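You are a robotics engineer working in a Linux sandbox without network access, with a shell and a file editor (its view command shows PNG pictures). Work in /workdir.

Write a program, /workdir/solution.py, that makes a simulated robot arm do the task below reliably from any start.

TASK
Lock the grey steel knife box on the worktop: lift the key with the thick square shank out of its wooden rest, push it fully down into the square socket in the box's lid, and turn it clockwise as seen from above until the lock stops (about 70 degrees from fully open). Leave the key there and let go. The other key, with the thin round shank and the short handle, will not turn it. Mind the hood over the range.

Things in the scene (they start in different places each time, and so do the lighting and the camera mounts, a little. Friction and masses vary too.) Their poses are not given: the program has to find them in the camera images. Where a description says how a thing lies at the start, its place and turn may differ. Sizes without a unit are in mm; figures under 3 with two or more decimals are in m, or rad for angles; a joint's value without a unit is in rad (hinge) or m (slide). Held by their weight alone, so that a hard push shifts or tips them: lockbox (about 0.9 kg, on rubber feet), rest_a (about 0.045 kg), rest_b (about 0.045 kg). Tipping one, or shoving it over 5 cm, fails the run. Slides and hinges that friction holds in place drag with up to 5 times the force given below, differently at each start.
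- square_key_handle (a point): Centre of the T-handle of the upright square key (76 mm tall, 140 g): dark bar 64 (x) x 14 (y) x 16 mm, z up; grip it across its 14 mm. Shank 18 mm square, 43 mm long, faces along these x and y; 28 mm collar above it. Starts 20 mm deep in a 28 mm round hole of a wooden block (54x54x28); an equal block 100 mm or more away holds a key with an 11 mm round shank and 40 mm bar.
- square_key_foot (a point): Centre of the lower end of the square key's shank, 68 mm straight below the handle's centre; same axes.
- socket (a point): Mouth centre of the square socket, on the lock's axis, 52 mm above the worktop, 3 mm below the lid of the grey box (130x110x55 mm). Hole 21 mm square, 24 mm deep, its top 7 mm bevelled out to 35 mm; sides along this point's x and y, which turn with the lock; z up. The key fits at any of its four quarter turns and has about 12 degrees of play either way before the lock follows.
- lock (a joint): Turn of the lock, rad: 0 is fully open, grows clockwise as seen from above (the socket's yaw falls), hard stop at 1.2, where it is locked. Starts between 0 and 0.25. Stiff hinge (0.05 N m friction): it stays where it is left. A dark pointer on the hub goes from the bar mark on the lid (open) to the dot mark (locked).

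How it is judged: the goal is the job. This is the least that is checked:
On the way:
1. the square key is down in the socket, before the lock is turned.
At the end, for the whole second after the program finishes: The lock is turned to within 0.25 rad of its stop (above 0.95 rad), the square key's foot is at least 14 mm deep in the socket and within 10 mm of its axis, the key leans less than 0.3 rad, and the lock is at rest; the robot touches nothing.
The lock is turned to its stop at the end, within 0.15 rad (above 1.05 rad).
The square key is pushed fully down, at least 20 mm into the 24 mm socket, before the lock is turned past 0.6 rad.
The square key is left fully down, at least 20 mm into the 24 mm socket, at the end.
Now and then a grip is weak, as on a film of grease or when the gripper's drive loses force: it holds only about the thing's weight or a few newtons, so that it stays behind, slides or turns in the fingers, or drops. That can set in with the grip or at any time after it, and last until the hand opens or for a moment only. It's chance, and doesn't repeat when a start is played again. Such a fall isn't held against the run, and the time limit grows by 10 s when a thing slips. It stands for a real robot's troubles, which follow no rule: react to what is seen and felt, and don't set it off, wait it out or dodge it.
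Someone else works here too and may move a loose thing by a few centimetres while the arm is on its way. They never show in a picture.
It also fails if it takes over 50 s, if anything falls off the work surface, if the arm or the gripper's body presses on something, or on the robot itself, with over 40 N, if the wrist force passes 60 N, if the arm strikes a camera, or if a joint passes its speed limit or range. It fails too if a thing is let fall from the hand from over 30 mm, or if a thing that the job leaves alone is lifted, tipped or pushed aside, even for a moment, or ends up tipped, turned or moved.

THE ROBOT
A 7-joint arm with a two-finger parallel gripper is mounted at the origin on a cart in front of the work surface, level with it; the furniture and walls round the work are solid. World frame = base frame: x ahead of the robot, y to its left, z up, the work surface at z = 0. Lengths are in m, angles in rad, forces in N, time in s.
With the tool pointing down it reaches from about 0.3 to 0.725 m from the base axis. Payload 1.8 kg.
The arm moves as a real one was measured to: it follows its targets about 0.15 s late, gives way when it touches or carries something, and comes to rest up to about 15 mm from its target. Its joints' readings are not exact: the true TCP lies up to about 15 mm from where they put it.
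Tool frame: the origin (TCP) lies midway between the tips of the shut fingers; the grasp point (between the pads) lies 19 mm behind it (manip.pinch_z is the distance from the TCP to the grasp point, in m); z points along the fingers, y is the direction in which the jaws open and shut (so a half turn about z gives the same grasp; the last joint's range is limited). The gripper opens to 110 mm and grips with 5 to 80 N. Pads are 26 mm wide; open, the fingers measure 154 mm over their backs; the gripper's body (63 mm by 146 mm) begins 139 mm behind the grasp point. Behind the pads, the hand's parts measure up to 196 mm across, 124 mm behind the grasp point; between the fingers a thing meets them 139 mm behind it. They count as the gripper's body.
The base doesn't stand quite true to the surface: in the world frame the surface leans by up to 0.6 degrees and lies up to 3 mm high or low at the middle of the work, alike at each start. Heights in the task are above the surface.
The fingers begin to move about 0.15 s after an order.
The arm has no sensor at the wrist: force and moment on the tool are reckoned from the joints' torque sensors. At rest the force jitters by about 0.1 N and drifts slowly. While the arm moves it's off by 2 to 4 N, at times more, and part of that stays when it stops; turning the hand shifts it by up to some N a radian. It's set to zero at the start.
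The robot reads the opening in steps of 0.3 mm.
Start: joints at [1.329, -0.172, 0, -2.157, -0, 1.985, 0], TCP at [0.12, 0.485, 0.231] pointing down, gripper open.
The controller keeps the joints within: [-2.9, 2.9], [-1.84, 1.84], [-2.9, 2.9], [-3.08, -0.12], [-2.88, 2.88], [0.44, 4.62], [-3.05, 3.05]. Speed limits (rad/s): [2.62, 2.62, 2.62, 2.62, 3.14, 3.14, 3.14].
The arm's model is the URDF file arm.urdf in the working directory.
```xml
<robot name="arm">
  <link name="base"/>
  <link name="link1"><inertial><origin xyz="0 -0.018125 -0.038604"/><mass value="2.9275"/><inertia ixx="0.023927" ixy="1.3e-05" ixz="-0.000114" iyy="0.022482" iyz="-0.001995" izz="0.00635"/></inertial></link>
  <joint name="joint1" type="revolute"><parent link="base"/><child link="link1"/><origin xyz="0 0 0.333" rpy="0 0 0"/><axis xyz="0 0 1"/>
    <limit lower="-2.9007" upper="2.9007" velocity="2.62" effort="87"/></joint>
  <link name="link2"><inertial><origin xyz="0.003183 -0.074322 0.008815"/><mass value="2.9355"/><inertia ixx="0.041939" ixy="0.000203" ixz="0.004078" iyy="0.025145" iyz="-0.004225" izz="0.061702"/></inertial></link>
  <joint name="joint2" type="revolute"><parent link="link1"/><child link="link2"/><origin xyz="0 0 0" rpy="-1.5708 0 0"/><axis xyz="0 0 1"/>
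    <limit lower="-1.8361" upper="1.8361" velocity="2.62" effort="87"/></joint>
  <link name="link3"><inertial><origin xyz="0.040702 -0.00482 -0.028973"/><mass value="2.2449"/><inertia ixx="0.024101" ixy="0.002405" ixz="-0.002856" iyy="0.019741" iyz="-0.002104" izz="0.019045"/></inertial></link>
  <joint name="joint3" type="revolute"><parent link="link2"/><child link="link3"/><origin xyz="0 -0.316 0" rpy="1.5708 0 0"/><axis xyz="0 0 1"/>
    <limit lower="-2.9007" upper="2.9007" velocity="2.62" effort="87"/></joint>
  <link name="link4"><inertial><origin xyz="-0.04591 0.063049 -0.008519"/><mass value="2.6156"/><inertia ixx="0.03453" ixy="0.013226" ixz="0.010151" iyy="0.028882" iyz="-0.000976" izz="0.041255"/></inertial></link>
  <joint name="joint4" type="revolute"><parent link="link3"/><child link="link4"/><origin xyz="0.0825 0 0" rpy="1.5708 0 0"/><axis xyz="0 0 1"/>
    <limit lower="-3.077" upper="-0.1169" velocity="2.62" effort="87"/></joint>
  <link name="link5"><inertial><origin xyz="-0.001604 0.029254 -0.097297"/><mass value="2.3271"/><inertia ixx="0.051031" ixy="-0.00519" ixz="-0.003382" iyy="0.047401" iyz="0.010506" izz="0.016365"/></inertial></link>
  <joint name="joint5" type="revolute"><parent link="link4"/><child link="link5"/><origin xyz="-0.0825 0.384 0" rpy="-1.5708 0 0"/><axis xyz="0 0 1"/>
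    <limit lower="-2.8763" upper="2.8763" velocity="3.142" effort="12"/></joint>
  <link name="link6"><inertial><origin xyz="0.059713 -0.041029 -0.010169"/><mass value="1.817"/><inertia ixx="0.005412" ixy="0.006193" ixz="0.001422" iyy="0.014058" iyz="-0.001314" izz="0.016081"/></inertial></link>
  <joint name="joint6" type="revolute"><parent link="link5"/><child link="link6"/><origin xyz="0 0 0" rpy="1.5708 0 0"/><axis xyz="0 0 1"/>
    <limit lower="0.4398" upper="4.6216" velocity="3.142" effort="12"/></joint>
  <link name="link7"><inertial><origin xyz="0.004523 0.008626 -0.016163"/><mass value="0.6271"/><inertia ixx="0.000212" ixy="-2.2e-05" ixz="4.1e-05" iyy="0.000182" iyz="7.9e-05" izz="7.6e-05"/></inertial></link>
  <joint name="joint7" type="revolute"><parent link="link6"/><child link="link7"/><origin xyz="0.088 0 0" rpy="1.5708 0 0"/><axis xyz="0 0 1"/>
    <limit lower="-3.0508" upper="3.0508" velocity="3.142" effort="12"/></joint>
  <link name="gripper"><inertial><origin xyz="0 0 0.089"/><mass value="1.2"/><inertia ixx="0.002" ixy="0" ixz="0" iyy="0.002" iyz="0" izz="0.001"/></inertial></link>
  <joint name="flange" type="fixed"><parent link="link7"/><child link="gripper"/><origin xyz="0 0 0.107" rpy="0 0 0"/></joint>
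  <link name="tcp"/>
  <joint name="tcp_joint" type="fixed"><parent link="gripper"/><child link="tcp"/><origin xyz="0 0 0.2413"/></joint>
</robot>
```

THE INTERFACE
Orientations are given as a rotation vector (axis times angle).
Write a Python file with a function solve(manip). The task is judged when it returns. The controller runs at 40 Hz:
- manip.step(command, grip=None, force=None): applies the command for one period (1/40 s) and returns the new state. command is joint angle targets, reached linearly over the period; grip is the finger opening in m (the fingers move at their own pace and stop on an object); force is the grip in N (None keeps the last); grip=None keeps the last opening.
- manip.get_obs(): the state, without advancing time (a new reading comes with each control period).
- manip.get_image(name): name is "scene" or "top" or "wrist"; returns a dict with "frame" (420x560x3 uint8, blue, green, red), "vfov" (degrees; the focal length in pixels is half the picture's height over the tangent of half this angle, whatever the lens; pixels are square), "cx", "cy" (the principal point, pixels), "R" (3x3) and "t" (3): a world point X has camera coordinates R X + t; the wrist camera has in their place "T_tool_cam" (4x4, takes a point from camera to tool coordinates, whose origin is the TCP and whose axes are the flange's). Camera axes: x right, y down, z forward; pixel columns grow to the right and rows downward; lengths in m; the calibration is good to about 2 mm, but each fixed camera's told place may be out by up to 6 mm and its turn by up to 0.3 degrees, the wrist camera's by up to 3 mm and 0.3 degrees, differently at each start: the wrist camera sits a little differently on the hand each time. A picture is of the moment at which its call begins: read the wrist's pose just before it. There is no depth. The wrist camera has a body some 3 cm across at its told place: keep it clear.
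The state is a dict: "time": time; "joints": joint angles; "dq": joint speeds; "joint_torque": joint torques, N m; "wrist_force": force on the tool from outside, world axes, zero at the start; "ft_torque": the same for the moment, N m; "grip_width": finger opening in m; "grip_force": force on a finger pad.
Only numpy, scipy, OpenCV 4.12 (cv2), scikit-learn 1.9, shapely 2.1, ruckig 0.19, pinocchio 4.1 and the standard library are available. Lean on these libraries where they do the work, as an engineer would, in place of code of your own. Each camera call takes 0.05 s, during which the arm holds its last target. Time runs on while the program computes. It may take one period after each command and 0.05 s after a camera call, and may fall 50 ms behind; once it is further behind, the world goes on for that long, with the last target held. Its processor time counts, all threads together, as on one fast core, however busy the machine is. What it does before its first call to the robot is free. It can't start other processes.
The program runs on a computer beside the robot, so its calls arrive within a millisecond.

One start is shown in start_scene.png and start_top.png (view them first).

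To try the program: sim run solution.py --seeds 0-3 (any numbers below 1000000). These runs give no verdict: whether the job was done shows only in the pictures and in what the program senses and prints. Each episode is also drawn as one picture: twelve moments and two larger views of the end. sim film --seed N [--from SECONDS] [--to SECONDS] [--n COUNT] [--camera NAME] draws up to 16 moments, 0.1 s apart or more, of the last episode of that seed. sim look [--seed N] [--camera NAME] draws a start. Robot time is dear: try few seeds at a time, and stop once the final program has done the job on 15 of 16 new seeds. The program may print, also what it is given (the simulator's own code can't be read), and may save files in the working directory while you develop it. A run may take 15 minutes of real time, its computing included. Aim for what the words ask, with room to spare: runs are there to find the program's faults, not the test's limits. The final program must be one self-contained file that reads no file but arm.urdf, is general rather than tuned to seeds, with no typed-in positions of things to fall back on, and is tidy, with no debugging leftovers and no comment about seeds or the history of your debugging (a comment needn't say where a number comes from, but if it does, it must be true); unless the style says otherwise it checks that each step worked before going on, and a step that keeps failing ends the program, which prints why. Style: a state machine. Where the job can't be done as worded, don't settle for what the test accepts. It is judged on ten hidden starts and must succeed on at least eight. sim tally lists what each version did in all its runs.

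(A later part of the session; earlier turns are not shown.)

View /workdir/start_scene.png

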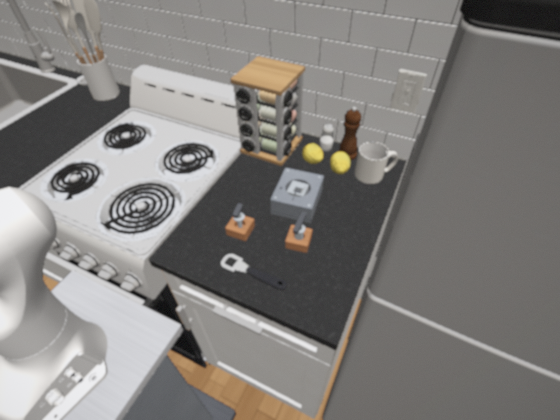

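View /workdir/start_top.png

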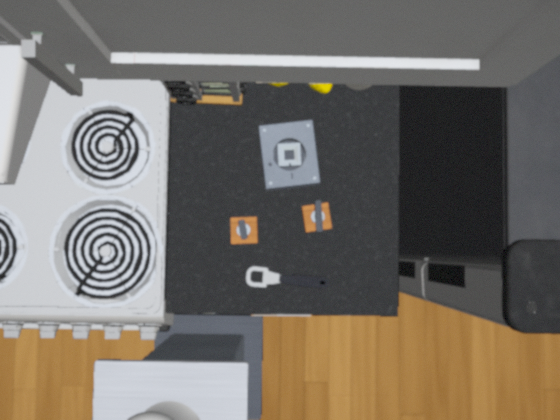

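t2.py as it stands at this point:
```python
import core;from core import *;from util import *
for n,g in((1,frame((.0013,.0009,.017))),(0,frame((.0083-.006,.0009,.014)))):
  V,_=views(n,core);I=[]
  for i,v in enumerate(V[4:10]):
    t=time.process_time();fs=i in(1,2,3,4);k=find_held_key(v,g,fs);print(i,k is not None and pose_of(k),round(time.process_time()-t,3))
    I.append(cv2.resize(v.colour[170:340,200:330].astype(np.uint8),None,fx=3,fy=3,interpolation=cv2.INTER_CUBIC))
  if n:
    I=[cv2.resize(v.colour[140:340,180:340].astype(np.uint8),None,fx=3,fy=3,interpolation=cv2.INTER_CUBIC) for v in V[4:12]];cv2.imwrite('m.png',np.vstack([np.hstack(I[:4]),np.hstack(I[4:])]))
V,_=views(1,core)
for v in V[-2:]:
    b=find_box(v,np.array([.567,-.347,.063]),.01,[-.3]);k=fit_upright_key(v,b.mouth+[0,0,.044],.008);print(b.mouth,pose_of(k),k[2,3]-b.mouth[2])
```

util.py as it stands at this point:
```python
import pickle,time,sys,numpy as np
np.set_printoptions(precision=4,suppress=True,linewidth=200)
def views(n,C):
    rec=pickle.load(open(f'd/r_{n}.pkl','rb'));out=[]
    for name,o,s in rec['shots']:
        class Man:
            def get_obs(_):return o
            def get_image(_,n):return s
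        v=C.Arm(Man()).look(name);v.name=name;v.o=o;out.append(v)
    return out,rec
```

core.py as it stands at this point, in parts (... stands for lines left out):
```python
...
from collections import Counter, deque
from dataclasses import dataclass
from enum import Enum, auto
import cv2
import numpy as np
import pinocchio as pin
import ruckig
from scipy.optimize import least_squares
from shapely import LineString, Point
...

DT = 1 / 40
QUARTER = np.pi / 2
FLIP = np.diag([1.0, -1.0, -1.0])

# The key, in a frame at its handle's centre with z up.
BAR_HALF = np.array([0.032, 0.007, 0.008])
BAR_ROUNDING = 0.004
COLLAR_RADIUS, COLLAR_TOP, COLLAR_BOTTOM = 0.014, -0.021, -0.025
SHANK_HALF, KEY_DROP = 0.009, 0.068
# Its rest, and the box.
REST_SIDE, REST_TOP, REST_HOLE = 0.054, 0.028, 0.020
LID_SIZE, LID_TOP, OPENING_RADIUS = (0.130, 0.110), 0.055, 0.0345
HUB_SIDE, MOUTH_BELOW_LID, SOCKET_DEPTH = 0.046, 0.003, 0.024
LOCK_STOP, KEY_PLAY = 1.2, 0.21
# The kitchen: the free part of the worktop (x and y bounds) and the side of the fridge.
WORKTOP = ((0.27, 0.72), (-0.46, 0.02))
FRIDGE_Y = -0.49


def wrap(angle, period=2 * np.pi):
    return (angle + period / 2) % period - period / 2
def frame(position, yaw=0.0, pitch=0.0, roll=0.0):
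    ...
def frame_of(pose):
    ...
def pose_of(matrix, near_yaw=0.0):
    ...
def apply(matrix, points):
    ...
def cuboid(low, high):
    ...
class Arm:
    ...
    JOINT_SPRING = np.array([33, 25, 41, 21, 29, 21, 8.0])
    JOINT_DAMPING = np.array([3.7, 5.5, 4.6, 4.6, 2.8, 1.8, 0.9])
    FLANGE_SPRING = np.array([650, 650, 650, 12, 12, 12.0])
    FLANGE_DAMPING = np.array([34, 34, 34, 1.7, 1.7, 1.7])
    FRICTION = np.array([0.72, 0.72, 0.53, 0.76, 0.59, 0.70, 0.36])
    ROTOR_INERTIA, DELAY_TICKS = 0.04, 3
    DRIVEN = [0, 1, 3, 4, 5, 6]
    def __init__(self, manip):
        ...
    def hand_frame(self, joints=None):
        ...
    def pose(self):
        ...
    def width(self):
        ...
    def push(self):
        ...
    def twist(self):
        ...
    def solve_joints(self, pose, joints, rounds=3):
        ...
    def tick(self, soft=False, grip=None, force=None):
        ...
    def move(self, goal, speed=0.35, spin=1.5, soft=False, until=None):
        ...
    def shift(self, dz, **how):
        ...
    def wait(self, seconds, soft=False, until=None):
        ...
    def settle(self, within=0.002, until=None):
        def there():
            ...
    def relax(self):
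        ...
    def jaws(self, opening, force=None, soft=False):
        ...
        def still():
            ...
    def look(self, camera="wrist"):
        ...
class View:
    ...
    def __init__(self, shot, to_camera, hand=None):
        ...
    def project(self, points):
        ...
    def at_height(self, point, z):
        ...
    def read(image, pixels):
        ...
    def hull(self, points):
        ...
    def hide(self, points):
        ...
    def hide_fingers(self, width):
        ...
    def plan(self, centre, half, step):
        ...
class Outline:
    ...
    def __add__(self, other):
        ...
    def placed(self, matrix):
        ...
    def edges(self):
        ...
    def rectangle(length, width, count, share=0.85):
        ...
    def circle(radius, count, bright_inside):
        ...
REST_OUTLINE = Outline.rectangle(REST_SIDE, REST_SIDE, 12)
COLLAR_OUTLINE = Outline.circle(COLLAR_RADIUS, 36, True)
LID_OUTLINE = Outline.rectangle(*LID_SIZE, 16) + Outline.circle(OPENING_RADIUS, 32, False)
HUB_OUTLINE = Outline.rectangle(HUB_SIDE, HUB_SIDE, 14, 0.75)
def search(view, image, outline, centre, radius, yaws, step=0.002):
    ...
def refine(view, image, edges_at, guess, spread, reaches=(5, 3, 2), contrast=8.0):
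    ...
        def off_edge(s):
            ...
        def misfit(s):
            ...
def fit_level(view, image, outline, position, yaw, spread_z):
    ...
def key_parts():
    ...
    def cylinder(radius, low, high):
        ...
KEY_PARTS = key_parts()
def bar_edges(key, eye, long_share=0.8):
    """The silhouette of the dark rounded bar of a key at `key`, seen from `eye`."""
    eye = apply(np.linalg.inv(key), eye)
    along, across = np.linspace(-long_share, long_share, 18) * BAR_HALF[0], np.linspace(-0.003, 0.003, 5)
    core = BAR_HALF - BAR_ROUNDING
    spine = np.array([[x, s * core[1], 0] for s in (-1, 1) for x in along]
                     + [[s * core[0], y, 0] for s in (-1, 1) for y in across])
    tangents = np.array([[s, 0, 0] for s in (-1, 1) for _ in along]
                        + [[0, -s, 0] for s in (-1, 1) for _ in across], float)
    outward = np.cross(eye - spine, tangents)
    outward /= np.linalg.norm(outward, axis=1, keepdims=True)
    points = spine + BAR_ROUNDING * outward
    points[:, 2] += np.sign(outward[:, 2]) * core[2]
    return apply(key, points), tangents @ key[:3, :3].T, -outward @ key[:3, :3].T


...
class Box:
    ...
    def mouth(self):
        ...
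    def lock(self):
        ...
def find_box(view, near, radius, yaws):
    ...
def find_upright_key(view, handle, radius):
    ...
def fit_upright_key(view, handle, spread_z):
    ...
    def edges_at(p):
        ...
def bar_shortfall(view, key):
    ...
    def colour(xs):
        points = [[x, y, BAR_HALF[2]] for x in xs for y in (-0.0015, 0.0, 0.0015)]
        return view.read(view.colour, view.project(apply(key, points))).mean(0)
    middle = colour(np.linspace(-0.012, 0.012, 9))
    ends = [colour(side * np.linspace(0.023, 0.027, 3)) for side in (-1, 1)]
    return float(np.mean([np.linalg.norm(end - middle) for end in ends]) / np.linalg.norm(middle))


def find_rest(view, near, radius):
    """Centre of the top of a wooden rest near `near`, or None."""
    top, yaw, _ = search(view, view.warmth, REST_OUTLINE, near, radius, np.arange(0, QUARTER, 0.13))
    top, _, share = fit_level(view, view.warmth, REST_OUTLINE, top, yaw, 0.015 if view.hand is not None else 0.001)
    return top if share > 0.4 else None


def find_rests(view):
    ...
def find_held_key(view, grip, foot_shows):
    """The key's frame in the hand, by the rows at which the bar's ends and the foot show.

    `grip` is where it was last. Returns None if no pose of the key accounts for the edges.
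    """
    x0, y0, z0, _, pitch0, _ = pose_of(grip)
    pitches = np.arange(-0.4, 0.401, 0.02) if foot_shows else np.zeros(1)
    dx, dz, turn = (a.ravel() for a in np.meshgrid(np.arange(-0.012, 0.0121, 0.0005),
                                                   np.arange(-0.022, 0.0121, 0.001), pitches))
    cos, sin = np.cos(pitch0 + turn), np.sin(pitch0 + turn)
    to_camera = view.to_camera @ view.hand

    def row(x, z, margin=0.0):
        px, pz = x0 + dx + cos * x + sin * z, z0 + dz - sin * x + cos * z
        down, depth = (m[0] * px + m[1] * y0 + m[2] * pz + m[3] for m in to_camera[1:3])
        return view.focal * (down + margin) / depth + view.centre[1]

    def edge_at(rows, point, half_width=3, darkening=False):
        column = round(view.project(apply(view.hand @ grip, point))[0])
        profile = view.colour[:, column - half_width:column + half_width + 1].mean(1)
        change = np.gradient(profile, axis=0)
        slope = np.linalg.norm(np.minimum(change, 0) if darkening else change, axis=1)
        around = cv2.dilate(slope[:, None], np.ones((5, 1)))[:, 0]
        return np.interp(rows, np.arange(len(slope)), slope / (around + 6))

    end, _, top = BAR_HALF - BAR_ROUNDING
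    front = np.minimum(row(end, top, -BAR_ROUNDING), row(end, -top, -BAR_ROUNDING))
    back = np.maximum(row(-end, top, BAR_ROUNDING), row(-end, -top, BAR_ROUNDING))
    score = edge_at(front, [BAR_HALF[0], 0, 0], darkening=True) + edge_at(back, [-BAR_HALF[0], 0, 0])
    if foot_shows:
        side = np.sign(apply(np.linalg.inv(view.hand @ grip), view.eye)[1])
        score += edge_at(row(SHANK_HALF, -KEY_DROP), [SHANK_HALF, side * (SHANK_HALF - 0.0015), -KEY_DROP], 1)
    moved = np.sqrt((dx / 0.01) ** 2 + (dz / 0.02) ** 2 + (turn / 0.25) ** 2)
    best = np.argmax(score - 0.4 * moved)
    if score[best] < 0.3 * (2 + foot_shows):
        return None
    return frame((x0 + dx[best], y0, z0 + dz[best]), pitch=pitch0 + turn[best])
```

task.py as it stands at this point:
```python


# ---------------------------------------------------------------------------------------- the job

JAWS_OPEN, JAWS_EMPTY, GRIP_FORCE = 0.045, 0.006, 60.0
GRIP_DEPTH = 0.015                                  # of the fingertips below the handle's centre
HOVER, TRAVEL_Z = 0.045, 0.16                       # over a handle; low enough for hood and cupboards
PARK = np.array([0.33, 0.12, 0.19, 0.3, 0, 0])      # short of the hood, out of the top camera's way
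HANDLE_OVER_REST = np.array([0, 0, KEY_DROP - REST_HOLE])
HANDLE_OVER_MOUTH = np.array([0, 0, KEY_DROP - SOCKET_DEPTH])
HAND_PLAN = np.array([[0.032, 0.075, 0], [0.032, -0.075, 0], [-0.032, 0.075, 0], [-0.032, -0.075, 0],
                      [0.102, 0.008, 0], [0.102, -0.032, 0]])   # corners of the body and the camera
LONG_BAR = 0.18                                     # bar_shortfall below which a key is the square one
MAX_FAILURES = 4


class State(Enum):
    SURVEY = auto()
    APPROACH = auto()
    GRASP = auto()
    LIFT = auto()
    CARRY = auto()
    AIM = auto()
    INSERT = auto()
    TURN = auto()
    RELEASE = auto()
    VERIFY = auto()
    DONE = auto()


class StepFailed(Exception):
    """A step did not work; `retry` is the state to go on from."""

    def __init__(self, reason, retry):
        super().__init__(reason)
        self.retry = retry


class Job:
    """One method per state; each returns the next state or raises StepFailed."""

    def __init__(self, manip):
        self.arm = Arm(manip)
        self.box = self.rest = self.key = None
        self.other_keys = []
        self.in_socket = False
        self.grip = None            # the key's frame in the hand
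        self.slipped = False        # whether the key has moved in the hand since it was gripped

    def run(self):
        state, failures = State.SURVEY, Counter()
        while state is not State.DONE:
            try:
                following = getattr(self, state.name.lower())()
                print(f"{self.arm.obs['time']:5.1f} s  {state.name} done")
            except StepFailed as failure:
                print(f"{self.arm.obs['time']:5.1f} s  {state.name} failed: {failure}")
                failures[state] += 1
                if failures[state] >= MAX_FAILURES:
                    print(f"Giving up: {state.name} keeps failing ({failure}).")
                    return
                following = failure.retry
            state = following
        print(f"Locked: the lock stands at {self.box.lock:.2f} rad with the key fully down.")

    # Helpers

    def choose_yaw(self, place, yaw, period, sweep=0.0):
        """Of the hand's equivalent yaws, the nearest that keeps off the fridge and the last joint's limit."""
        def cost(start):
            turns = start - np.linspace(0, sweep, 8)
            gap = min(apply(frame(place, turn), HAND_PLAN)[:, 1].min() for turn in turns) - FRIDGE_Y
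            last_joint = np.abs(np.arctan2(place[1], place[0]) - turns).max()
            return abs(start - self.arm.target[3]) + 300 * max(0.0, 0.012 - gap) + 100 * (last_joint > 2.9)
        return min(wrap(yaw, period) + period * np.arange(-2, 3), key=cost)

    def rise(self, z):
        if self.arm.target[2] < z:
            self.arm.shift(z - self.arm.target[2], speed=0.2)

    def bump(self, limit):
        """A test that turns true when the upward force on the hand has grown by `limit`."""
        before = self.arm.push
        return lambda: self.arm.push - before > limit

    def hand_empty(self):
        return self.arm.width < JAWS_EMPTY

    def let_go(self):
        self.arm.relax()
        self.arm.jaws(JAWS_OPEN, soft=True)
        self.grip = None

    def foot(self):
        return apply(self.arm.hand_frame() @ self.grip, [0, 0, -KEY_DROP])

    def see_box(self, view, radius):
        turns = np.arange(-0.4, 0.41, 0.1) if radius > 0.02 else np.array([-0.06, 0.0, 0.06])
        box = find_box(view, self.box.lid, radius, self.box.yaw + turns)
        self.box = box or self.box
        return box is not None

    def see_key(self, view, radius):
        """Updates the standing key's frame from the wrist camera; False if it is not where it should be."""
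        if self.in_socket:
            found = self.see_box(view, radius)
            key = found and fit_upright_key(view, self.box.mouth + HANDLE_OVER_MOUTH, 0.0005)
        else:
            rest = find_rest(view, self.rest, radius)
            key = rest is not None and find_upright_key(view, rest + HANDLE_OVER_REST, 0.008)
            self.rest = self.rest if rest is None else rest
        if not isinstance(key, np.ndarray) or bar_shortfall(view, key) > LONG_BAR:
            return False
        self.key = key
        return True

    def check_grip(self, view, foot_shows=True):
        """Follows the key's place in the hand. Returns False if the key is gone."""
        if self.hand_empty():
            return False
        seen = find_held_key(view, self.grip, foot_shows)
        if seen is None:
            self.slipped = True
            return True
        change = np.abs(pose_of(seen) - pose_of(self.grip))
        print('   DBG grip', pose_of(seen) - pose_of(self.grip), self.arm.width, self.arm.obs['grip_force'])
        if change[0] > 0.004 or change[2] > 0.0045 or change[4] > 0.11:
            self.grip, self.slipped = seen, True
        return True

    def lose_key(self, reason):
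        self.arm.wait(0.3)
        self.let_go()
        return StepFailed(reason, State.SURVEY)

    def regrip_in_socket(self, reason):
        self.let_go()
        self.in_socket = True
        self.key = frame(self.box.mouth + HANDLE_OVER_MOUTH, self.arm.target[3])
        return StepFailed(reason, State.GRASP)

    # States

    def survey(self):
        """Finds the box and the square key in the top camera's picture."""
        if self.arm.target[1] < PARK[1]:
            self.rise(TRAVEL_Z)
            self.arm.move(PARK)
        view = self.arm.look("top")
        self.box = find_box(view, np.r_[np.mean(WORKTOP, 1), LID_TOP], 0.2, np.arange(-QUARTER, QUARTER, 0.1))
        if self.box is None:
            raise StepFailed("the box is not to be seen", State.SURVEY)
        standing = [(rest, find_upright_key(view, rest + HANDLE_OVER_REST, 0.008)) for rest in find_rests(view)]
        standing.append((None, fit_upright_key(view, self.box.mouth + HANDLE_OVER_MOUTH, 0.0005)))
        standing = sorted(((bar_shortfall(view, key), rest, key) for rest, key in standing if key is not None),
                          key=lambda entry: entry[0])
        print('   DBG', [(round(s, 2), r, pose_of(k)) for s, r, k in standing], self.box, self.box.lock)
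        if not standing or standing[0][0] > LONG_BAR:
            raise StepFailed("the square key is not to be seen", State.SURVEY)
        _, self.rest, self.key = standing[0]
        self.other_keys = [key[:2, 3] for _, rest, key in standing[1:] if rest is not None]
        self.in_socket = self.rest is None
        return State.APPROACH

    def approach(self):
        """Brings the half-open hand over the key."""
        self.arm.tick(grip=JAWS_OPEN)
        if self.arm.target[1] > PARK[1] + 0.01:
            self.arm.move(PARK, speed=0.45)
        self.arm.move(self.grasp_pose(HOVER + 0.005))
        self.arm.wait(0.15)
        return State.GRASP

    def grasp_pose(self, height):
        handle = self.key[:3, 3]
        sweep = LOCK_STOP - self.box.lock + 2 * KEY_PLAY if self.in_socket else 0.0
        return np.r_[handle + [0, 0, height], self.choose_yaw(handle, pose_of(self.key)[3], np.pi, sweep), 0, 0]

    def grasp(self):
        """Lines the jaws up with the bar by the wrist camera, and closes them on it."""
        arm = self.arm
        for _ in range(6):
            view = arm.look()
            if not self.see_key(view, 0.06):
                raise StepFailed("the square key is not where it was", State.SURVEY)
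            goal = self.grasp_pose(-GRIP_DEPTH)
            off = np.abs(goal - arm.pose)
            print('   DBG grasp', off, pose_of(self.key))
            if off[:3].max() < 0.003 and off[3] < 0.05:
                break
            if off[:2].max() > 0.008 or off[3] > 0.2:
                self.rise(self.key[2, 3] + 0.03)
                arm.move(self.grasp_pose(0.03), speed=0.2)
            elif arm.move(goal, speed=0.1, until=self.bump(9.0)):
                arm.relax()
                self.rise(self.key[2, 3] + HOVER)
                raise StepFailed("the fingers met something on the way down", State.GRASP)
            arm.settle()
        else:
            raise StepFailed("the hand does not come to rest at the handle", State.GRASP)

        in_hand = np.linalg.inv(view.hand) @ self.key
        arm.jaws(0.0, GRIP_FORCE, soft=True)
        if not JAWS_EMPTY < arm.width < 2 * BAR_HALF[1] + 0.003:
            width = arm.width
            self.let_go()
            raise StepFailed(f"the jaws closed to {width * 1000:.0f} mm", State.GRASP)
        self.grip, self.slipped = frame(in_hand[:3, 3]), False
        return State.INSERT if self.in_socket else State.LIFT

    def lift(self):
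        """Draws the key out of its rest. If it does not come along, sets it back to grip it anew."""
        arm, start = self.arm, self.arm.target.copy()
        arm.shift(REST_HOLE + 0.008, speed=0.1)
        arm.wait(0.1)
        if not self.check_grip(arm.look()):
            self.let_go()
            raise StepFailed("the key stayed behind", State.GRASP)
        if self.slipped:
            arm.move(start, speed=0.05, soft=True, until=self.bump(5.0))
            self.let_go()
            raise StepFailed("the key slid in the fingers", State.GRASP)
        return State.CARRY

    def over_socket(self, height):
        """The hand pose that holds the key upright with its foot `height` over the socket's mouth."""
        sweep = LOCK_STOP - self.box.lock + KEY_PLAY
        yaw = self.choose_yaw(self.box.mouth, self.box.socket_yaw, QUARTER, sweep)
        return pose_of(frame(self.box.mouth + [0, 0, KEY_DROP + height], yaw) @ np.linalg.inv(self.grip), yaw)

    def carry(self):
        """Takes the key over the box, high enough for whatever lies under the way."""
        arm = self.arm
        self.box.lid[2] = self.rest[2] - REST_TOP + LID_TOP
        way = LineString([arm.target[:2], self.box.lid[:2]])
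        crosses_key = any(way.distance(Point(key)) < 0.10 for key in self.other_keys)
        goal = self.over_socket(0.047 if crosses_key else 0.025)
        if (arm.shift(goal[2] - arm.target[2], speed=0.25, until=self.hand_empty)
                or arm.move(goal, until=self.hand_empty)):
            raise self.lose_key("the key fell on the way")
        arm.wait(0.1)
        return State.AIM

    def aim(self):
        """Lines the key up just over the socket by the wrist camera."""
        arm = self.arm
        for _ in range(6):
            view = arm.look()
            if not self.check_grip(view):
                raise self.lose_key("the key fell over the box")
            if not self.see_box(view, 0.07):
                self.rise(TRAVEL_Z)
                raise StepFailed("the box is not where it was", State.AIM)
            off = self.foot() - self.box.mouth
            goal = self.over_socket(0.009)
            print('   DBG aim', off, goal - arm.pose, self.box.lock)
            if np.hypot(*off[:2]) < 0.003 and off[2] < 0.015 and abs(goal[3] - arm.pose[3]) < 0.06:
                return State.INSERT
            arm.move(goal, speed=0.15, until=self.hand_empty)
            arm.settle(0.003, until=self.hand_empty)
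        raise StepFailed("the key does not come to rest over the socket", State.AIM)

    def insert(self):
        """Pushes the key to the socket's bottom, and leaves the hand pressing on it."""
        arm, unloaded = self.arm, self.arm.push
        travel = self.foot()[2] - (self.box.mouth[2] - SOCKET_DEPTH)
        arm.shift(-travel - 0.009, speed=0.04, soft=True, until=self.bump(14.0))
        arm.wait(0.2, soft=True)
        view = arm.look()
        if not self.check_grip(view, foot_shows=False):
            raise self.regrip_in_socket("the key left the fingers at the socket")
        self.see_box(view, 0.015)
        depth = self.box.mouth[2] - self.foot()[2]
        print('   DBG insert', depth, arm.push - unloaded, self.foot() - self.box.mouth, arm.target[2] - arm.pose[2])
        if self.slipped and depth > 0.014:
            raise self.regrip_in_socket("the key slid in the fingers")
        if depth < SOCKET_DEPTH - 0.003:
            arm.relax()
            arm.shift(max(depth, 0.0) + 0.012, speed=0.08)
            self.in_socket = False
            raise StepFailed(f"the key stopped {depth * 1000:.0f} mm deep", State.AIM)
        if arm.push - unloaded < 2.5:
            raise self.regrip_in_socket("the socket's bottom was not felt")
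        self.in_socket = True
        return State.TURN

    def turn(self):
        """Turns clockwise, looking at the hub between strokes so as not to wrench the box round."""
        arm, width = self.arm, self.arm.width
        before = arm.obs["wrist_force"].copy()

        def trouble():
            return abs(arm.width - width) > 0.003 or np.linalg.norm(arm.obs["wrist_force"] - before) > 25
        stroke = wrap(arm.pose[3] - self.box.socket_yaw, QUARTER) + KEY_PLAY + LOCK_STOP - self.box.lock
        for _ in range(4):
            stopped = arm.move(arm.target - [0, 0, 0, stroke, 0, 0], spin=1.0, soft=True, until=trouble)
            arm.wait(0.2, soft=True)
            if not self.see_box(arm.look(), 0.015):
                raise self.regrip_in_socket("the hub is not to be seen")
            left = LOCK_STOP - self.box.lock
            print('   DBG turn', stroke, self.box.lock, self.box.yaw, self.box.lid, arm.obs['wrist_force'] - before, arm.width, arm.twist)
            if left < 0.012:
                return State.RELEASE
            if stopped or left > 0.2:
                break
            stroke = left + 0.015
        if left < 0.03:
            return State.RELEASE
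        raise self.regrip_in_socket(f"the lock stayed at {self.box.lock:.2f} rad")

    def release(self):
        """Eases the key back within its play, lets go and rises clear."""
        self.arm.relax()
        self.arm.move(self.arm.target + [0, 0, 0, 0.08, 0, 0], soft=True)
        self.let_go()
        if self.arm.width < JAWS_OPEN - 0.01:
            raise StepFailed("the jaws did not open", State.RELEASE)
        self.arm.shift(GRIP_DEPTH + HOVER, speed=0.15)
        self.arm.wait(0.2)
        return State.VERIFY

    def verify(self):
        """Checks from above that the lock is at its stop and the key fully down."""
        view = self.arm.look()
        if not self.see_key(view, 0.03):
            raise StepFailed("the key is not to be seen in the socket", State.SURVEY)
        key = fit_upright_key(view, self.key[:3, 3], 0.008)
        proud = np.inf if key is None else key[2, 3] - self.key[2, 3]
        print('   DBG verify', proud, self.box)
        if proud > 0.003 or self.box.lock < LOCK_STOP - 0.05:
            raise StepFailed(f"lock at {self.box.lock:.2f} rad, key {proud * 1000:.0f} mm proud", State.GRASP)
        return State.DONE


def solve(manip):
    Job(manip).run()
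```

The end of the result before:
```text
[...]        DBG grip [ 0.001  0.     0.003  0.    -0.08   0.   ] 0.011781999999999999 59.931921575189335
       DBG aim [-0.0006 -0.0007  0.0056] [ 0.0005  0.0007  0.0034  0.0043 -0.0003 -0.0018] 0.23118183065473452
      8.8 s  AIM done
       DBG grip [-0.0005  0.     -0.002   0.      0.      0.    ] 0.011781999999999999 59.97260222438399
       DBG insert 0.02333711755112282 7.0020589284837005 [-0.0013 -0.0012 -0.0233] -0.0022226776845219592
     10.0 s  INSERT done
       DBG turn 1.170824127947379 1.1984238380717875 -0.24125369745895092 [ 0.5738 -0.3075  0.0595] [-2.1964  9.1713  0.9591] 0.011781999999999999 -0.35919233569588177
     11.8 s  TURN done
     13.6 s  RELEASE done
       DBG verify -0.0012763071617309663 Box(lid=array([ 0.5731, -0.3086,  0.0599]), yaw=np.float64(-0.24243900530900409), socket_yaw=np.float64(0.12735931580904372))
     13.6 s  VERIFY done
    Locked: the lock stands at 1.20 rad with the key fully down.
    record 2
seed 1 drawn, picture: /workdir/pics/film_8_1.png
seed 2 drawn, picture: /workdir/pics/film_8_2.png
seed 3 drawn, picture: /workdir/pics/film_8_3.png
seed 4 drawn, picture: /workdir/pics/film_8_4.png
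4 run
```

```bash
cd /workdir; python - <<'E'
s=open('core.py').read()
s=s.replace("BAR_ROUNDING = 0.004\n","BAR_ROUNDING = 0.004\nBAR_CORE = BAR_HALF - BAR_ROUNDING - [0.0004, 0, 0]     # the rounded ends look a little short\n")
s=s.replace("    core = BAR_HALF - BAR_ROUNDING\n","").replace("core[","BAR_CORE[").replace("end, _, top = BAR_HALF - BAR_ROUNDING","end, _, top = BAR_CORE")
s=s.replace('''def find_rest(view''','''def key_in_socket(view, box):
    """Frame of the square key if it stands in the socket, else None."""
    key = fit_upright_key(view, box.mouth + HANDLE_OVER_MOUTH, 0.0005)
    if key is None:
        return None
    bar = [[x, 0, BAR_HALF[2]] for x in np.linspace(-0.026, 0.026, 21)]
    lid = Outline.circle(OPENING_RADIUS + 0.012, 24, True).points + box.lid
    lightest_on_bar = view.read(view.green, view.project(apply(key, bar))).max()
    return key if lightest_on_bar < 0.75 * np.percentile(view.read(view.green, view.project(lid)), 75) else None


def find_rest(view''')
s=s.replace("# The kitchen:","HANDLE_OVER_REST = np.array([0, 0, KEY_DROP - REST_HOLE])\nHANDLE_OVER_MOUTH = np.array([0, 0, KEY_DROP - SOCKET_DEPTH])\n# The kitchen:")
open('core.py','w').write(s)
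s=open('task.py').read()
s=s.replace("HANDLE_OVER_REST = np.array([0, 0, KEY_DROP - REST_HOLE])\nHANDLE_OVER_MOUTH = np.array([0, 0, KEY_DROP - SOCKET_DEPTH])\n","")
s=s.replace("fit_upright_key(view, self.box.mouth + HANDLE_OVER_MOUTH, 0.0005)","key_in_socket(view, self.box)")
s=s.replace("change[2] > 0.0045","change[2] > 0.0055")
s=s.replace('''        arm.shift(-travel - 0.009, speed=0.04, soft=True, until=self.bump(14.0))
        arm.wait(0.2, soft=True)
''','''        arm.shift(-travel - 0.002, speed=0.04, soft=True, until=self.bump(7.0))
        for _ in range(4):
            height = arm.pose[2]
            arm.shift(height - PRESS - arm.target[2], speed=0.04, soft=True)
            arm.wait(0.15, soft=True)
            if height - arm.pose[2] < 0.003 or self.foot()[2] < self.box.mouth[2] - SOCKET_DEPTH - 0.002:
                break
''')
s=s.replace("HOVER, TRAVEL_Z","PRESS = 0.009                                       # aiming this far below a contact presses with some 8 N\nHOVER, TRAVEL_Z",1)
open('task.py','w').write(s)
E
python t2.py; cat core.py task.py harness.py > dev.py; sim run dev.py --seeds 5-12 > o.txt; grep -E "^seed|peaks|failed|Giving|Locked|record|Error|insert|verify" o.txt | cut -c1-230
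```

```text
seed 5: ran (8.78 s, 0.21 s of it while the program computed)
  peaks (forces smoothed over 0.04 s; joint_speed as a share of its limit): {'wrist_N': 8.62, 'joint_speed': 0.54}
    NameError: name 'sBAR_CORE' is not defined. Did you mean: 'BAR_CORE'?
    record 9
seed 6: stopped at 8.62 s: the arm or the gripper's body pressed on something with over 40 N (gripper body/arm wrist3 on fridge_c3) (8.62 s, 0.42 s of it while the program computed)
  peaks (forces smoothed over 0.04 s; joint_speed as a share of its limit): {'wrist_N': 53.25, 'joint_speed': 0.54}
      3.9 s  GRASP failed: the square key is not where it was
    record 8
seed 7: ran (6.72 s, 0.22 s of it while the program computed)
  peaks (forces smoothed over 0.04 s; joint_speed as a share of its limit): {'wrist_N': 3.23, 'joint_speed': 0.79}
    NameError: name 'sBAR_CORE' is not defined. Did you mean: 'BAR_CORE'?
    record 6
seed 8: ran (7.62 s, 0.22 s of it while the program computed)
  peaks (forces smoothed over 0.04 s; joint_speed as a share of its limit): {'wrist_N': 3.06, 'joint_speed': 0.54}; upsets: ['lockbox was moved 16 mm at 2.8 s']
    NameError: name 'sBAR_CORE' is not defined. Did you mean: 'BAR_CORE'?
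    record 7
seed 9: ran (7.71 s, 0.21 s of it while the program computed)
  peaks (forces smoothed over 0.04 s; joint_speed as a share of its limit): {'wrist_N': 3.25, 'joint_speed': 0.54}; upsets: ['lockbox was moved 22 mm at 2.5 s']
    NameError: name 'sBAR_CORE' is not defined. Did you mean: 'BAR_CORE'?
    record 11
seed 10: ran (6.77 s, 0.22 s of it while the program computed)
  peaks (forces smoothed over 0.04 s; joint_speed as a share of its limit): {'wrist_N': 3.06, 'joint_speed': 0.54}
    NameError: name 'sBAR_CORE' is not defined. Did you mean: 'BAR_CORE'?
    record 10
seed 11: ran (7.67 s, 0.2 s of it while the program computed)
  peaks (forces smoothed over 0.04 s; joint_speed as a share of its limit): {'wrist_N': 3.23, 'joint_speed': 0.54}
    NameError: name 'sBAR_CORE' is not defined. Did you mean: 'BAR_CORE'?
    record 12
seed 12: ran (7.05 s, 0.23 s of it while the program computed)
  peaks (forces smoothed over 0.04 s; joint_speed as a share of its limit): {'wrist_N': 3.27, 'joint_speed': 0.54}
    NameError: name 'sBAR_CORE' is not defined. Did you mean: 'BAR_CORE'?
    record 13
seed 5 drawn, picture: /workdir/pics/film_16_5.png
seed 6 drawn, picture: /workdir/pics/film_16_6.png
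seed 7 drawn, picture: /workdir/pics/film_16_7.png
seed 8 drawn, picture: /workdir/pics/film_16_8.png
seed 9 drawn, picture: /workdir/pics/film_16_9.png
seed 10 drawn, picture: /workdir/pics/film_16_10.png
seed 11 drawn, picture: /workdir/pics/film_16_11.png
seed 12 drawn, picture: /workdir/pics/film_16_12.png
Traceback (most recent call last):
  File "/workdir/t2.py", line 5, in <module>
    t=time.process_time();fs=i in(1,2,3,4);k=find_held_key(v,g,fs);print(i,k is not None and pose_of(k),round(time.process_time()-t,3))
                                             ~~~~~~~~~~~~~^^^^^^^^
  File "/workdir/core.py", line 528, in find_held_key
    if sBAR_CORE[best] < 0.3 * (2 + foot_shows):
       ^^^^^^^^^
NameError: name 'sBAR_CORE' is not defined. Did you mean: 'BAR_CORE'?
```

```bash
cd /workdir; sed -i 's/sBAR_CORE\[/score[/g' core.py; python t2.py; grep -A14 "^seed 6: " o.txt | cut -c1-420; cat > t3.py <<'E'
import core;from core import *;from util import *
V,rec=views(8,core)
class Man:
    def get_obs(s):return rec['steps'][0][3]
a=Arm(Man())
for c,g,f,o in rec['steps'][100::8]:print(round(o['time'],2),pose_of(a.hand_frame(o['joints'])),o['wrist_force'].round(1),o['joints'])
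cv2.imwrite('m.png',np.hstack([v.colour.astype(np.uint8) for v in V[1:4]]))
E
python t3.py
```

View /workdir/pics/film_16_6.png

View /workdir/m.png

```text
0 [ 0.0018  0.0009  0.017   0.     -0.      0.    ] 0.001
1 [0.0008 0.0009 0.012  0.     0.2    0.    ] 0.01
2 [0.0018 0.0009 0.017  0.     0.     0.    ] 0.009
3 [ 0.0023  0.0009  0.018   0.     -0.04    0.    ] 0.009
4 [ 0.0028  0.0009  0.02    0.     -0.06    0.    ] 0.009
5 [ 0.0018  0.0009  0.017   0.     -0.      0.    ] 0.001
0 [-0.0022  0.0009  0.021   0.     -0.      0.    ] 0.001
1 [-0.0097  0.0009  0.013   0.     -0.16    0.    ] 0.006
2 [-0.0097  0.0009  0.013   0.     -0.16    0.    ] 0.006
3 [-0.0032  0.0009  0.018   0.      0.2     0.    ] 0.006
[ 0.5682 -0.3455  0.0607] [ 0.5677 -0.3437  0.1024  1.542  -0.      0.    ] 0.04169534668162683
[ 0.5676 -0.3468  0.0601] [ 0.5673 -0.3453  0.1031  1.5375 -0.      0.    ] 0.04302270003104586
seed 6: stopped at 8.62 s: the arm or the gripper's body pressed on something with over 40 N (gripper body/arm wrist3 on fridge_c3) (8.62 s, 0.42 s of it while the program computed)
  peaks (forces smoothed over 0.04 s; joint_speed as a share of its limit): {'wrist_N': 53.25, 'joint_speed': 0.54}
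  printed:
       DBG [(0.01, array([ 0.4491, -0.4237,  0.0282]), array([ 0.4495, -0.424 ,  0.0762, -0.3616,  0.    ,  0.    ])), (0.39, array([ 0.4098, -0.1337,  0.0282]), array([ 0.4099, -0.1333,  0.0762,  0.2777, -0.    ,  0.    ]))] Box(lid=array([ 0.5021, -0.26  ,  0.0555]), yaw=np.float64(-0.0703153975625289), socket_yaw=np.float64(1.4689957599294532)) 0.03148516930291467
      0.0 s  SURVEY done
      3.9 s  APPROACH done
      3.9 s  GRASP failed: the square key is not where it was
       DBG [(0.0, array([ 0.4493, -0.4234,  0.0282]), array([ 0.4494, -0.4241,  0.0762, -0.3688,  0.    ,  0.    ])), (0.39, array([ 0.4101, -0.1334,  0.0283]), array([ 0.4101, -0.1333,  0.0763,  0.3116, -0.    ,  0.    ]))] Box(lid=array([ 0.5021, -0.2599,  0.0555]), yaw=np.float64(-0.07397208052942159), socket_yaw=np.float64(1.4648428425254714)) 0.03198140374000358
      6.5 s  SURVEY done
    record 8
seed 7: ran (6.72 s, 0.22 s of it while the program computed)
  peaks (forces smoothed over 0.04 s; joint_speed as a share of its limit): {'wrist_N': 3.23, 'joint_speed': 0.79}
  printed:
       DBG [(0.01, array([ 0.4231, -0.0462,  0.0282]), array([ 0.4231, -0.0457,  0.0762,  0.9938, -0.    ,  0.    ])), (0.39, array([ 0.3916, -0.3276,  0.0283]), array([ 0.3911, -0.3278,  0.0763, -0.7554,  0.    ,  0.    ]))] Box(lid=array([ 0.5953, -0.2043,  0.0555]), yaw=np.float64(-0.16122229828702034), socket_yaw=np.float64(1.3696368009606572)) 0.039937227547218845
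      0.0 s  SURVEY done
2.79 [ 0.3912 -0.1598  0.1569 -0.0343  0.0004 -0.0009] [ 2.1 -5.4 -0.7] [-0.39   -0.3382  0.0028 -2.5216 -0.      2.1833 -0.353 ]
2.99 [ 0.407  -0.2301  0.1486 -0.1215  0.0012 -0.0001] [ 2.  -5.3  1.4] [-0.5172 -0.1878  0.0028 -2.3951  0.      2.2062 -0.3929]
3.19 [ 0.4231 -0.3008  0.1402 -0.2087 -0.0001 -0.0001] [ 2.4 -5.5 -0.1] [-0.6208 -0.0282  0.0028 -2.2376  0.      2.2096 -0.4092]
3.39 [ 0.4387 -0.3711  0.1317 -0.293  -0.0006  0.0002] [ 2.  -6.  -0.4] [-0.705   0.1387  0.0028 -2.0483 -0.      2.1875 -0.4092]
3.59 [ 0.4505 -0.4041  0.1251 -0.3461  0.014   0.0091] [-1.2  9.2 -0.3] [-0.7447  0.248   0.0128 -1.9106 -0.      2.1422 -0.386 ]
3.79 [ 0.4537 -0.4033  0.1241 -0.3474  0.0173  0.0117] [-1.2 12.9 -1.2] [-0.7449  0.2582  0.0173 -1.8979 -0.      2.1357 -0.3806]
4.04 [ 0.4536 -0.4034  0.124  -0.3453  0.0172  0.0117] [-2.1 15.8 -1. ] [-0.7451  0.2584  0.0173 -1.8979 -0.      2.1359 -0.3829]
4.24 [ 0.4518 -0.4021  0.1282 -0.3402  0.0249  0.0149] [ 1.2 15.9 -9. ] [-0.7454  0.255   0.0173 -1.8895 -0.      2.1157 -0.3883]
4.44 [ 0.4513 -0.4008  0.145  -0.3361  0.0322  0.018 ] [ 0.6 17.6 -5.7] [-0.7454  0.2415  0.0184 -1.8619 -0.      2.0667 -0.3911]
4.64 [ 0.4526 -0.4016  0.1489 -0.3325  0.0263  0.0157] [ 1.8  8.1 -7. ] [-0.7453  0.2362  0.0187 -1.8601 -0.      2.0659 -0.3943]
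4.84 [ 0.4482 -0.402   0.1584 -0.3111 -0.0044 -0.0007] [  2.5 -10.2  -0.6] [-0.7376  0.1852  0.0063 -1.9132 -0.      2.1027 -0.4203]
5.04 [ 0.4358 -0.3405  0.1642 -0.2357 -0.0066 -0.0028] [ 3.1 -8.  -0.9] [-0.6678  0.0346  0.0046 -2.0961 -0.      2.1379 -0.4275]
5.24 [ 0.4211 -0.2641  0.1683 -0.1502 -0.0052 -0.0029] [ 3.  -8.6  0.5] [-0.5645 -0.1314  0.0046 -2.281  -0.      2.1556 -0.4097]
5.44 [ 0.4038 -0.1946  0.1723 -0.0699 -0.0053 -0.0034] [ 2.5 -7.2  1. ] [-0.4529 -0.2833  0.0043 -2.4286 -0.      2.1515 -0.3788]
5.64 [ 0.3876 -0.1226  0.1763  0.0113 -0.0034 -0.003 ] [ 4.  -6.8 -1.1] [-0.3095 -0.4189  0.0043 -2.5414 -0.      2.1266 -0.3169]
5.84 [ 0.3708 -0.0515  0.1805  0.0921 -0.0018 -0.0026] [ 3.6 -6.1  0. ] [-0.1406 -0.5309  0.0042 -2.6203 -0.      2.0918 -0.2291]
6.04 [ 0.3541  0.0192  0.1845  0.173  -0.0014 -0.0021] [ 3.1 -4.8  0.1] [ 0.0521 -0.6047  0.0034 -2.6636 -0.      2.0605 -0.1181]
6.24 [ 0.3384  0.0862  0.188   0.2501 -0.0017 -0.0004] [ 2.4 -1.5  1.7] [ 0.249  -0.6283  0.0006 -2.6707 -0.      2.0441 -0.0006]
6.44 [ 0.3305  0.1181  0.1893  0.2887 -0.0002  0.0019] [ 0.3 -5.1  0.2] [ 0.3452 -0.6214 -0.0032 -2.6624 -0.      2.0413  0.0538]
6.89 [0.3301 0.1199 0.1893 0.2917 0.     0.0021] [ 1.1 -5.9 -1. ] [ 0.3505 -0.6202 -0.0036 -2.6614 -0.      2.0413  0.056 ]
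7.09 [0.333  0.1064 0.1882 0.2764 0.0015 0.002 ] [ 0.5 -1.8  0.8] [ 0.3113 -0.6231 -0.0036 -2.6658 -0.      2.0413  0.0321]
7.29 [0.3435 0.0511 0.1826 0.2136 0.0041 0.0024] [ 1.6 -1.3  1.3] [ 0.1496 -0.6227 -0.0036 -2.6798 -0.      2.0528 -0.0668]
7.49 [ 0.3593 -0.0199  0.1741  0.1296 -0.0005  0.0019] [ 2.1 -5.7  0.9] [-0.0533 -0.5725 -0.0035 -2.6678 -0.      2.0955 -0.1859]
7.69 [ 0.3757 -0.0893  0.166   0.0464 -0.0025  0.0005] [ 1.6 -2.3  0.2] [-0.2315 -0.4727 -0.0025 -2.6136 -0.      2.1431 -0.2801]
7.89 [ 0.3918 -0.16    0.158  -0.0385 -0.0024 -0.0005] [ 1.7 -4.3  0.5] [-0.3869 -0.34   -0.001  -2.5208 -0.      2.1832 -0.3493]
8.09 [ 0.4076 -0.2306  0.1496 -0.1255 -0.0015 -0.0006] [ 2.1 -4.2  2.2] [-0.5149 -0.1893 -0.     -2.3944 -0.      2.2067 -0.3894]
8.29 [ 0.4236 -0.3014  0.1412 -0.2138 -0.0022 -0.001 ] [ 1.4 -4.9  0.2] [-0.6191 -0.0292  0.0007 -2.2368 -0.      2.21   -0.4046]
8.49 [ 0.439  -0.3718  0.1326 -0.2991 -0.0021 -0.0007] [ 2.4 -6.6  0.7] [-0.7038  0.138   0.0012 -2.0473 -0.      2.1875 -0.4035]
```

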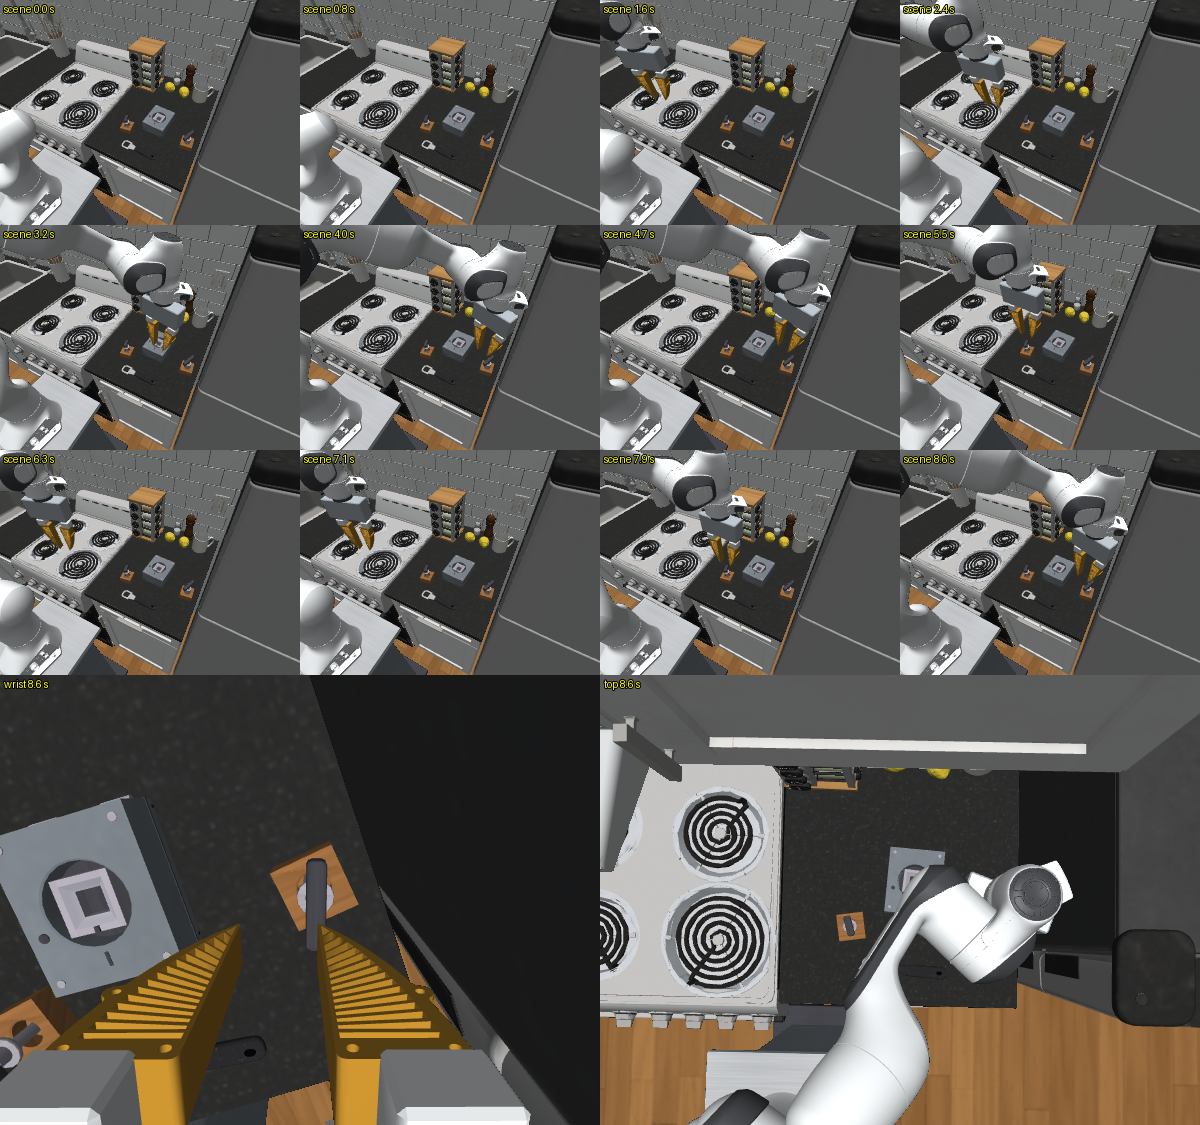

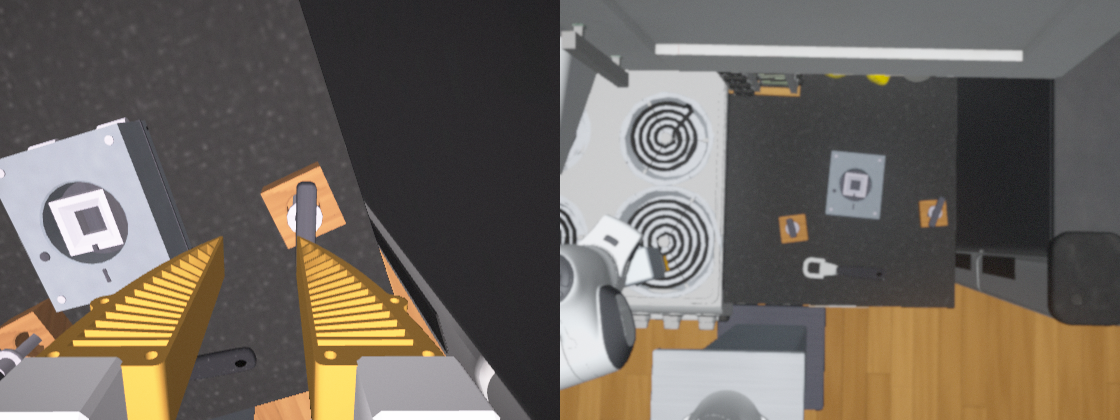

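```bash
cd /workdir; cat > t3.py <<'E'
import core;from core import *;from util import *
V,rec=views(8,core)
class Man:
    def get_obs(s):return rec['steps'][0][3]
a=Arm(Man())
for c,g,f,o in rec['steps'][126:142]+rec['steps'][-6:]:print(round(o['time'],2),pose_of(a.hand_frame(o['joints'])),o['wrist_force'].round(1),o['ft_torque'].round(2),(o['joint_torque']-pin.computeGeneralizedGravity(a.model,a.data,o['joints'])).round(2))
v=V[1];r=find_rest(v,np.array([.449,-.4237,.028]),.06);print(r)
k=find_upright_key(v,r+HANDLE_OVER_REST,.008);print(k is not None and (pose_of(k),bar_shortfall(v,k)))
def bp(v,u,w,z):
    T=np.linalg.inv(v.to_camera);return v.at_height(apply(T,[(u-v.centre[0])/v.focal,(w-v.centre[1])/v.focal,1]),z)
print(bp(v,298,0,r[2]-.028),bp(v,365,200,r[2]-.028),v.eye)
E
python t3.py; sim film --seed 6 --from 3.7 --to 4.1 --n 2 --camera scene; sim film --seed 6 --from 3.7 --to 4.1 --n 1 --camera top
```

```text
3.44 [ 0.4421 -0.3871  0.1297 -0.3121  0.      0.0006] [ 1.5 -7.7 -0. ] [-1.17 -0.2   1.02] [ 2.72 -1.98  3.57 -1.69  1.39 -2.44  1.53]
3.47 [ 0.4437 -0.3943  0.1288 -0.3207  0.0005  0.0008] [ 2.8 -8.   0.5] [-1.24 -0.32  1.11] [ 2.47 -2.16  3.25 -2.42  1.38 -2.72  1.58]
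3.49 [ 0.445  -0.4008  0.1279 -0.3285  0.001   0.0011] [ 1.6 -7.6  0.9] [-1.22 -0.07  0.92] [ 3.02 -2.33  3.87 -2.21  1.38 -2.47  1.45]
3.52 [ 0.4462 -0.4066  0.127  -0.3355  0.0015  0.0014] [-21.4  97.2  29.4] [2.9  0.86 1.03] [ 2.96 -2.93  3.73 -2.1   1.38 -2.7   1.68]
3.54 [ 0.4473 -0.4056  0.1262 -0.3383  0.0075  0.0051] [ 1.6  1.  -1.1] [-0.3  -0.5   1.36] [-3.13 -2.38 -2.37  0.89  1.53 -1.87  1.96]
3.57 [ 0.4489 -0.4047  0.1256 -0.3422  0.0114  0.0075] [-0.3  6.2 -0.5] [ 0.14 -0.08  1.36] [-4.74 -1.44 -3.57  0.88  1.44 -1.68  1.87]
3.59 [ 0.4505 -0.4041  0.1251 -0.3461  0.014   0.0091] [-1.2  9.2 -0.3] [0.34 0.02 1.15] [-5.62 -1.47 -4.39  1.84  1.17 -1.18  1.58]
3.62 [ 0.4517 -0.4037  0.1248 -0.3494  0.0156  0.0102] [-1.4  9.4 -0.3] [0.25 0.01 1.29] [-5.88 -1.38 -4.62  1.94  1.32 -1.21  1.67]
3.64 [ 0.4527 -0.4034  0.1245 -0.3518  0.0166  0.0109] [-0.5 10.4 -1.1] [ 0.43 -0.22  1.35] [-6.52 -1.62 -5.52  2.19  1.21 -1.25  1.8 ]
3.67 [ 0.4533 -0.4032  0.1243 -0.3527  0.0172  0.0114] [-1.1 10.  -0.7] [0.33 0.   1.35] [-6.06 -1.32 -5.02  2.17  1.45 -1.09  1.75]
3.69 [ 0.4536 -0.4032  0.1242 -0.3524  0.0173  0.0115] [ 2.5  8.3 -2. ] [ 0.32 -0.32  1.65] [-6.44 -1.49 -5.44  2.22  1.33 -1.03  1.13]
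3.72 [ 0.4537 -0.4032  0.1241 -0.3515  0.0173  0.0116] [ 1.9  9.1 -1.5] [ 0.39 -0.23  1.52] [-6.64 -1.12 -5.57  2.21  1.38  0.17  0.98]
3.74 [ 0.4537 -0.4032  0.1241 -0.3497  0.0173  0.0116] [ 0.5 10.2 -2. ] [ 0.48 -0.05  1.5 ] [-6.98 -0.7  -6.    2.13  1.39  0.8   1.01]
3.77 [ 0.4537 -0.4032  0.1241 -0.3483  0.0173  0.0116] [-0.7 11.9 -1.8] [ 0.63 -0.    1.43] [-7.24 -0.32 -6.2   1.98  1.41  0.89  0.98]
3.79 [ 0.4537 -0.4033  0.1241 -0.3474  0.0173  0.0117] [-1.2 12.9 -1.2] [0.66 0.02 1.4 ] [-7.5   0.13 -6.46  2.08  1.4   0.89  0.92]
3.82 [ 0.4536 -0.4033  0.124  -0.3469  0.0174  0.0117] [-1.1 13.8 -0.6] [ 0.67 -0.02  1.43] [-8.05  0.52 -6.95  2.19  1.35  0.91  0.94]
8.47 [ 0.4372 -0.3632  0.1336 -0.2888 -0.0024 -0.0009] [ 1.1 -6.7 -0.2] [-1.02 -0.17  1.04] [ 1.23 -0.16  2.37 -1.    1.43 -2.34  1.54]
8.49 [ 0.439  -0.3718  0.1326 -0.2991 -0.0021 -0.0007] [ 2.4 -6.6  0.7] [-1.07 -0.23  1.08] [ 1.06 -0.32  2.22 -1.75  1.36 -2.48  1.53]
8.52 [ 0.4408 -0.38    0.1316 -0.3092 -0.0018 -0.0006] [ 1.6 -6.9  1.8] [-1.23  0.05  0.98] [ 1.96 -0.36  3.05 -2.14  1.54 -2.42  1.47]
8.54 [ 0.4424 -0.3879  0.1306 -0.3186 -0.0014 -0.0004] [ 2.1 -7.5  0.4] [-1.15 -0.24  1.03] [ 2.31 -1.76  3.31 -1.97  1.35 -2.58  1.57]
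8.57 [ 0.4439 -0.3951  0.1296 -0.3274 -0.001  -0.0002] [ 1.4 -7.   1.4] [-1.18  0.05  0.84] [ 2.91 -1.9   3.92 -2.12  1.37 -2.31  1.3 ]
8.59 [ 0.4453 -0.4016  0.1287 -0.3354 -0.0005  0.0001] [ 1.4 -8.5  0.3] [-1.29 -0.13  1.05] [ 3.39 -2.57  4.37 -2.09  1.48 -2.5   1.56]
[ 0.4488 -0.4346  0.0387]
(array([ 0.4486, -0.4337,  0.0865, -0.3473,  0.    ,  0.    ]), 0.205533966422081)
[ 0.6033 -0.4848  0.0107] [ 0.4299 -0.4884  0.0107] [ 0.5299 -0.4468  0.3432]
picture: /workdir/pics/part_0_6.png
picture: /workdir/pics/part_1_6.png
```

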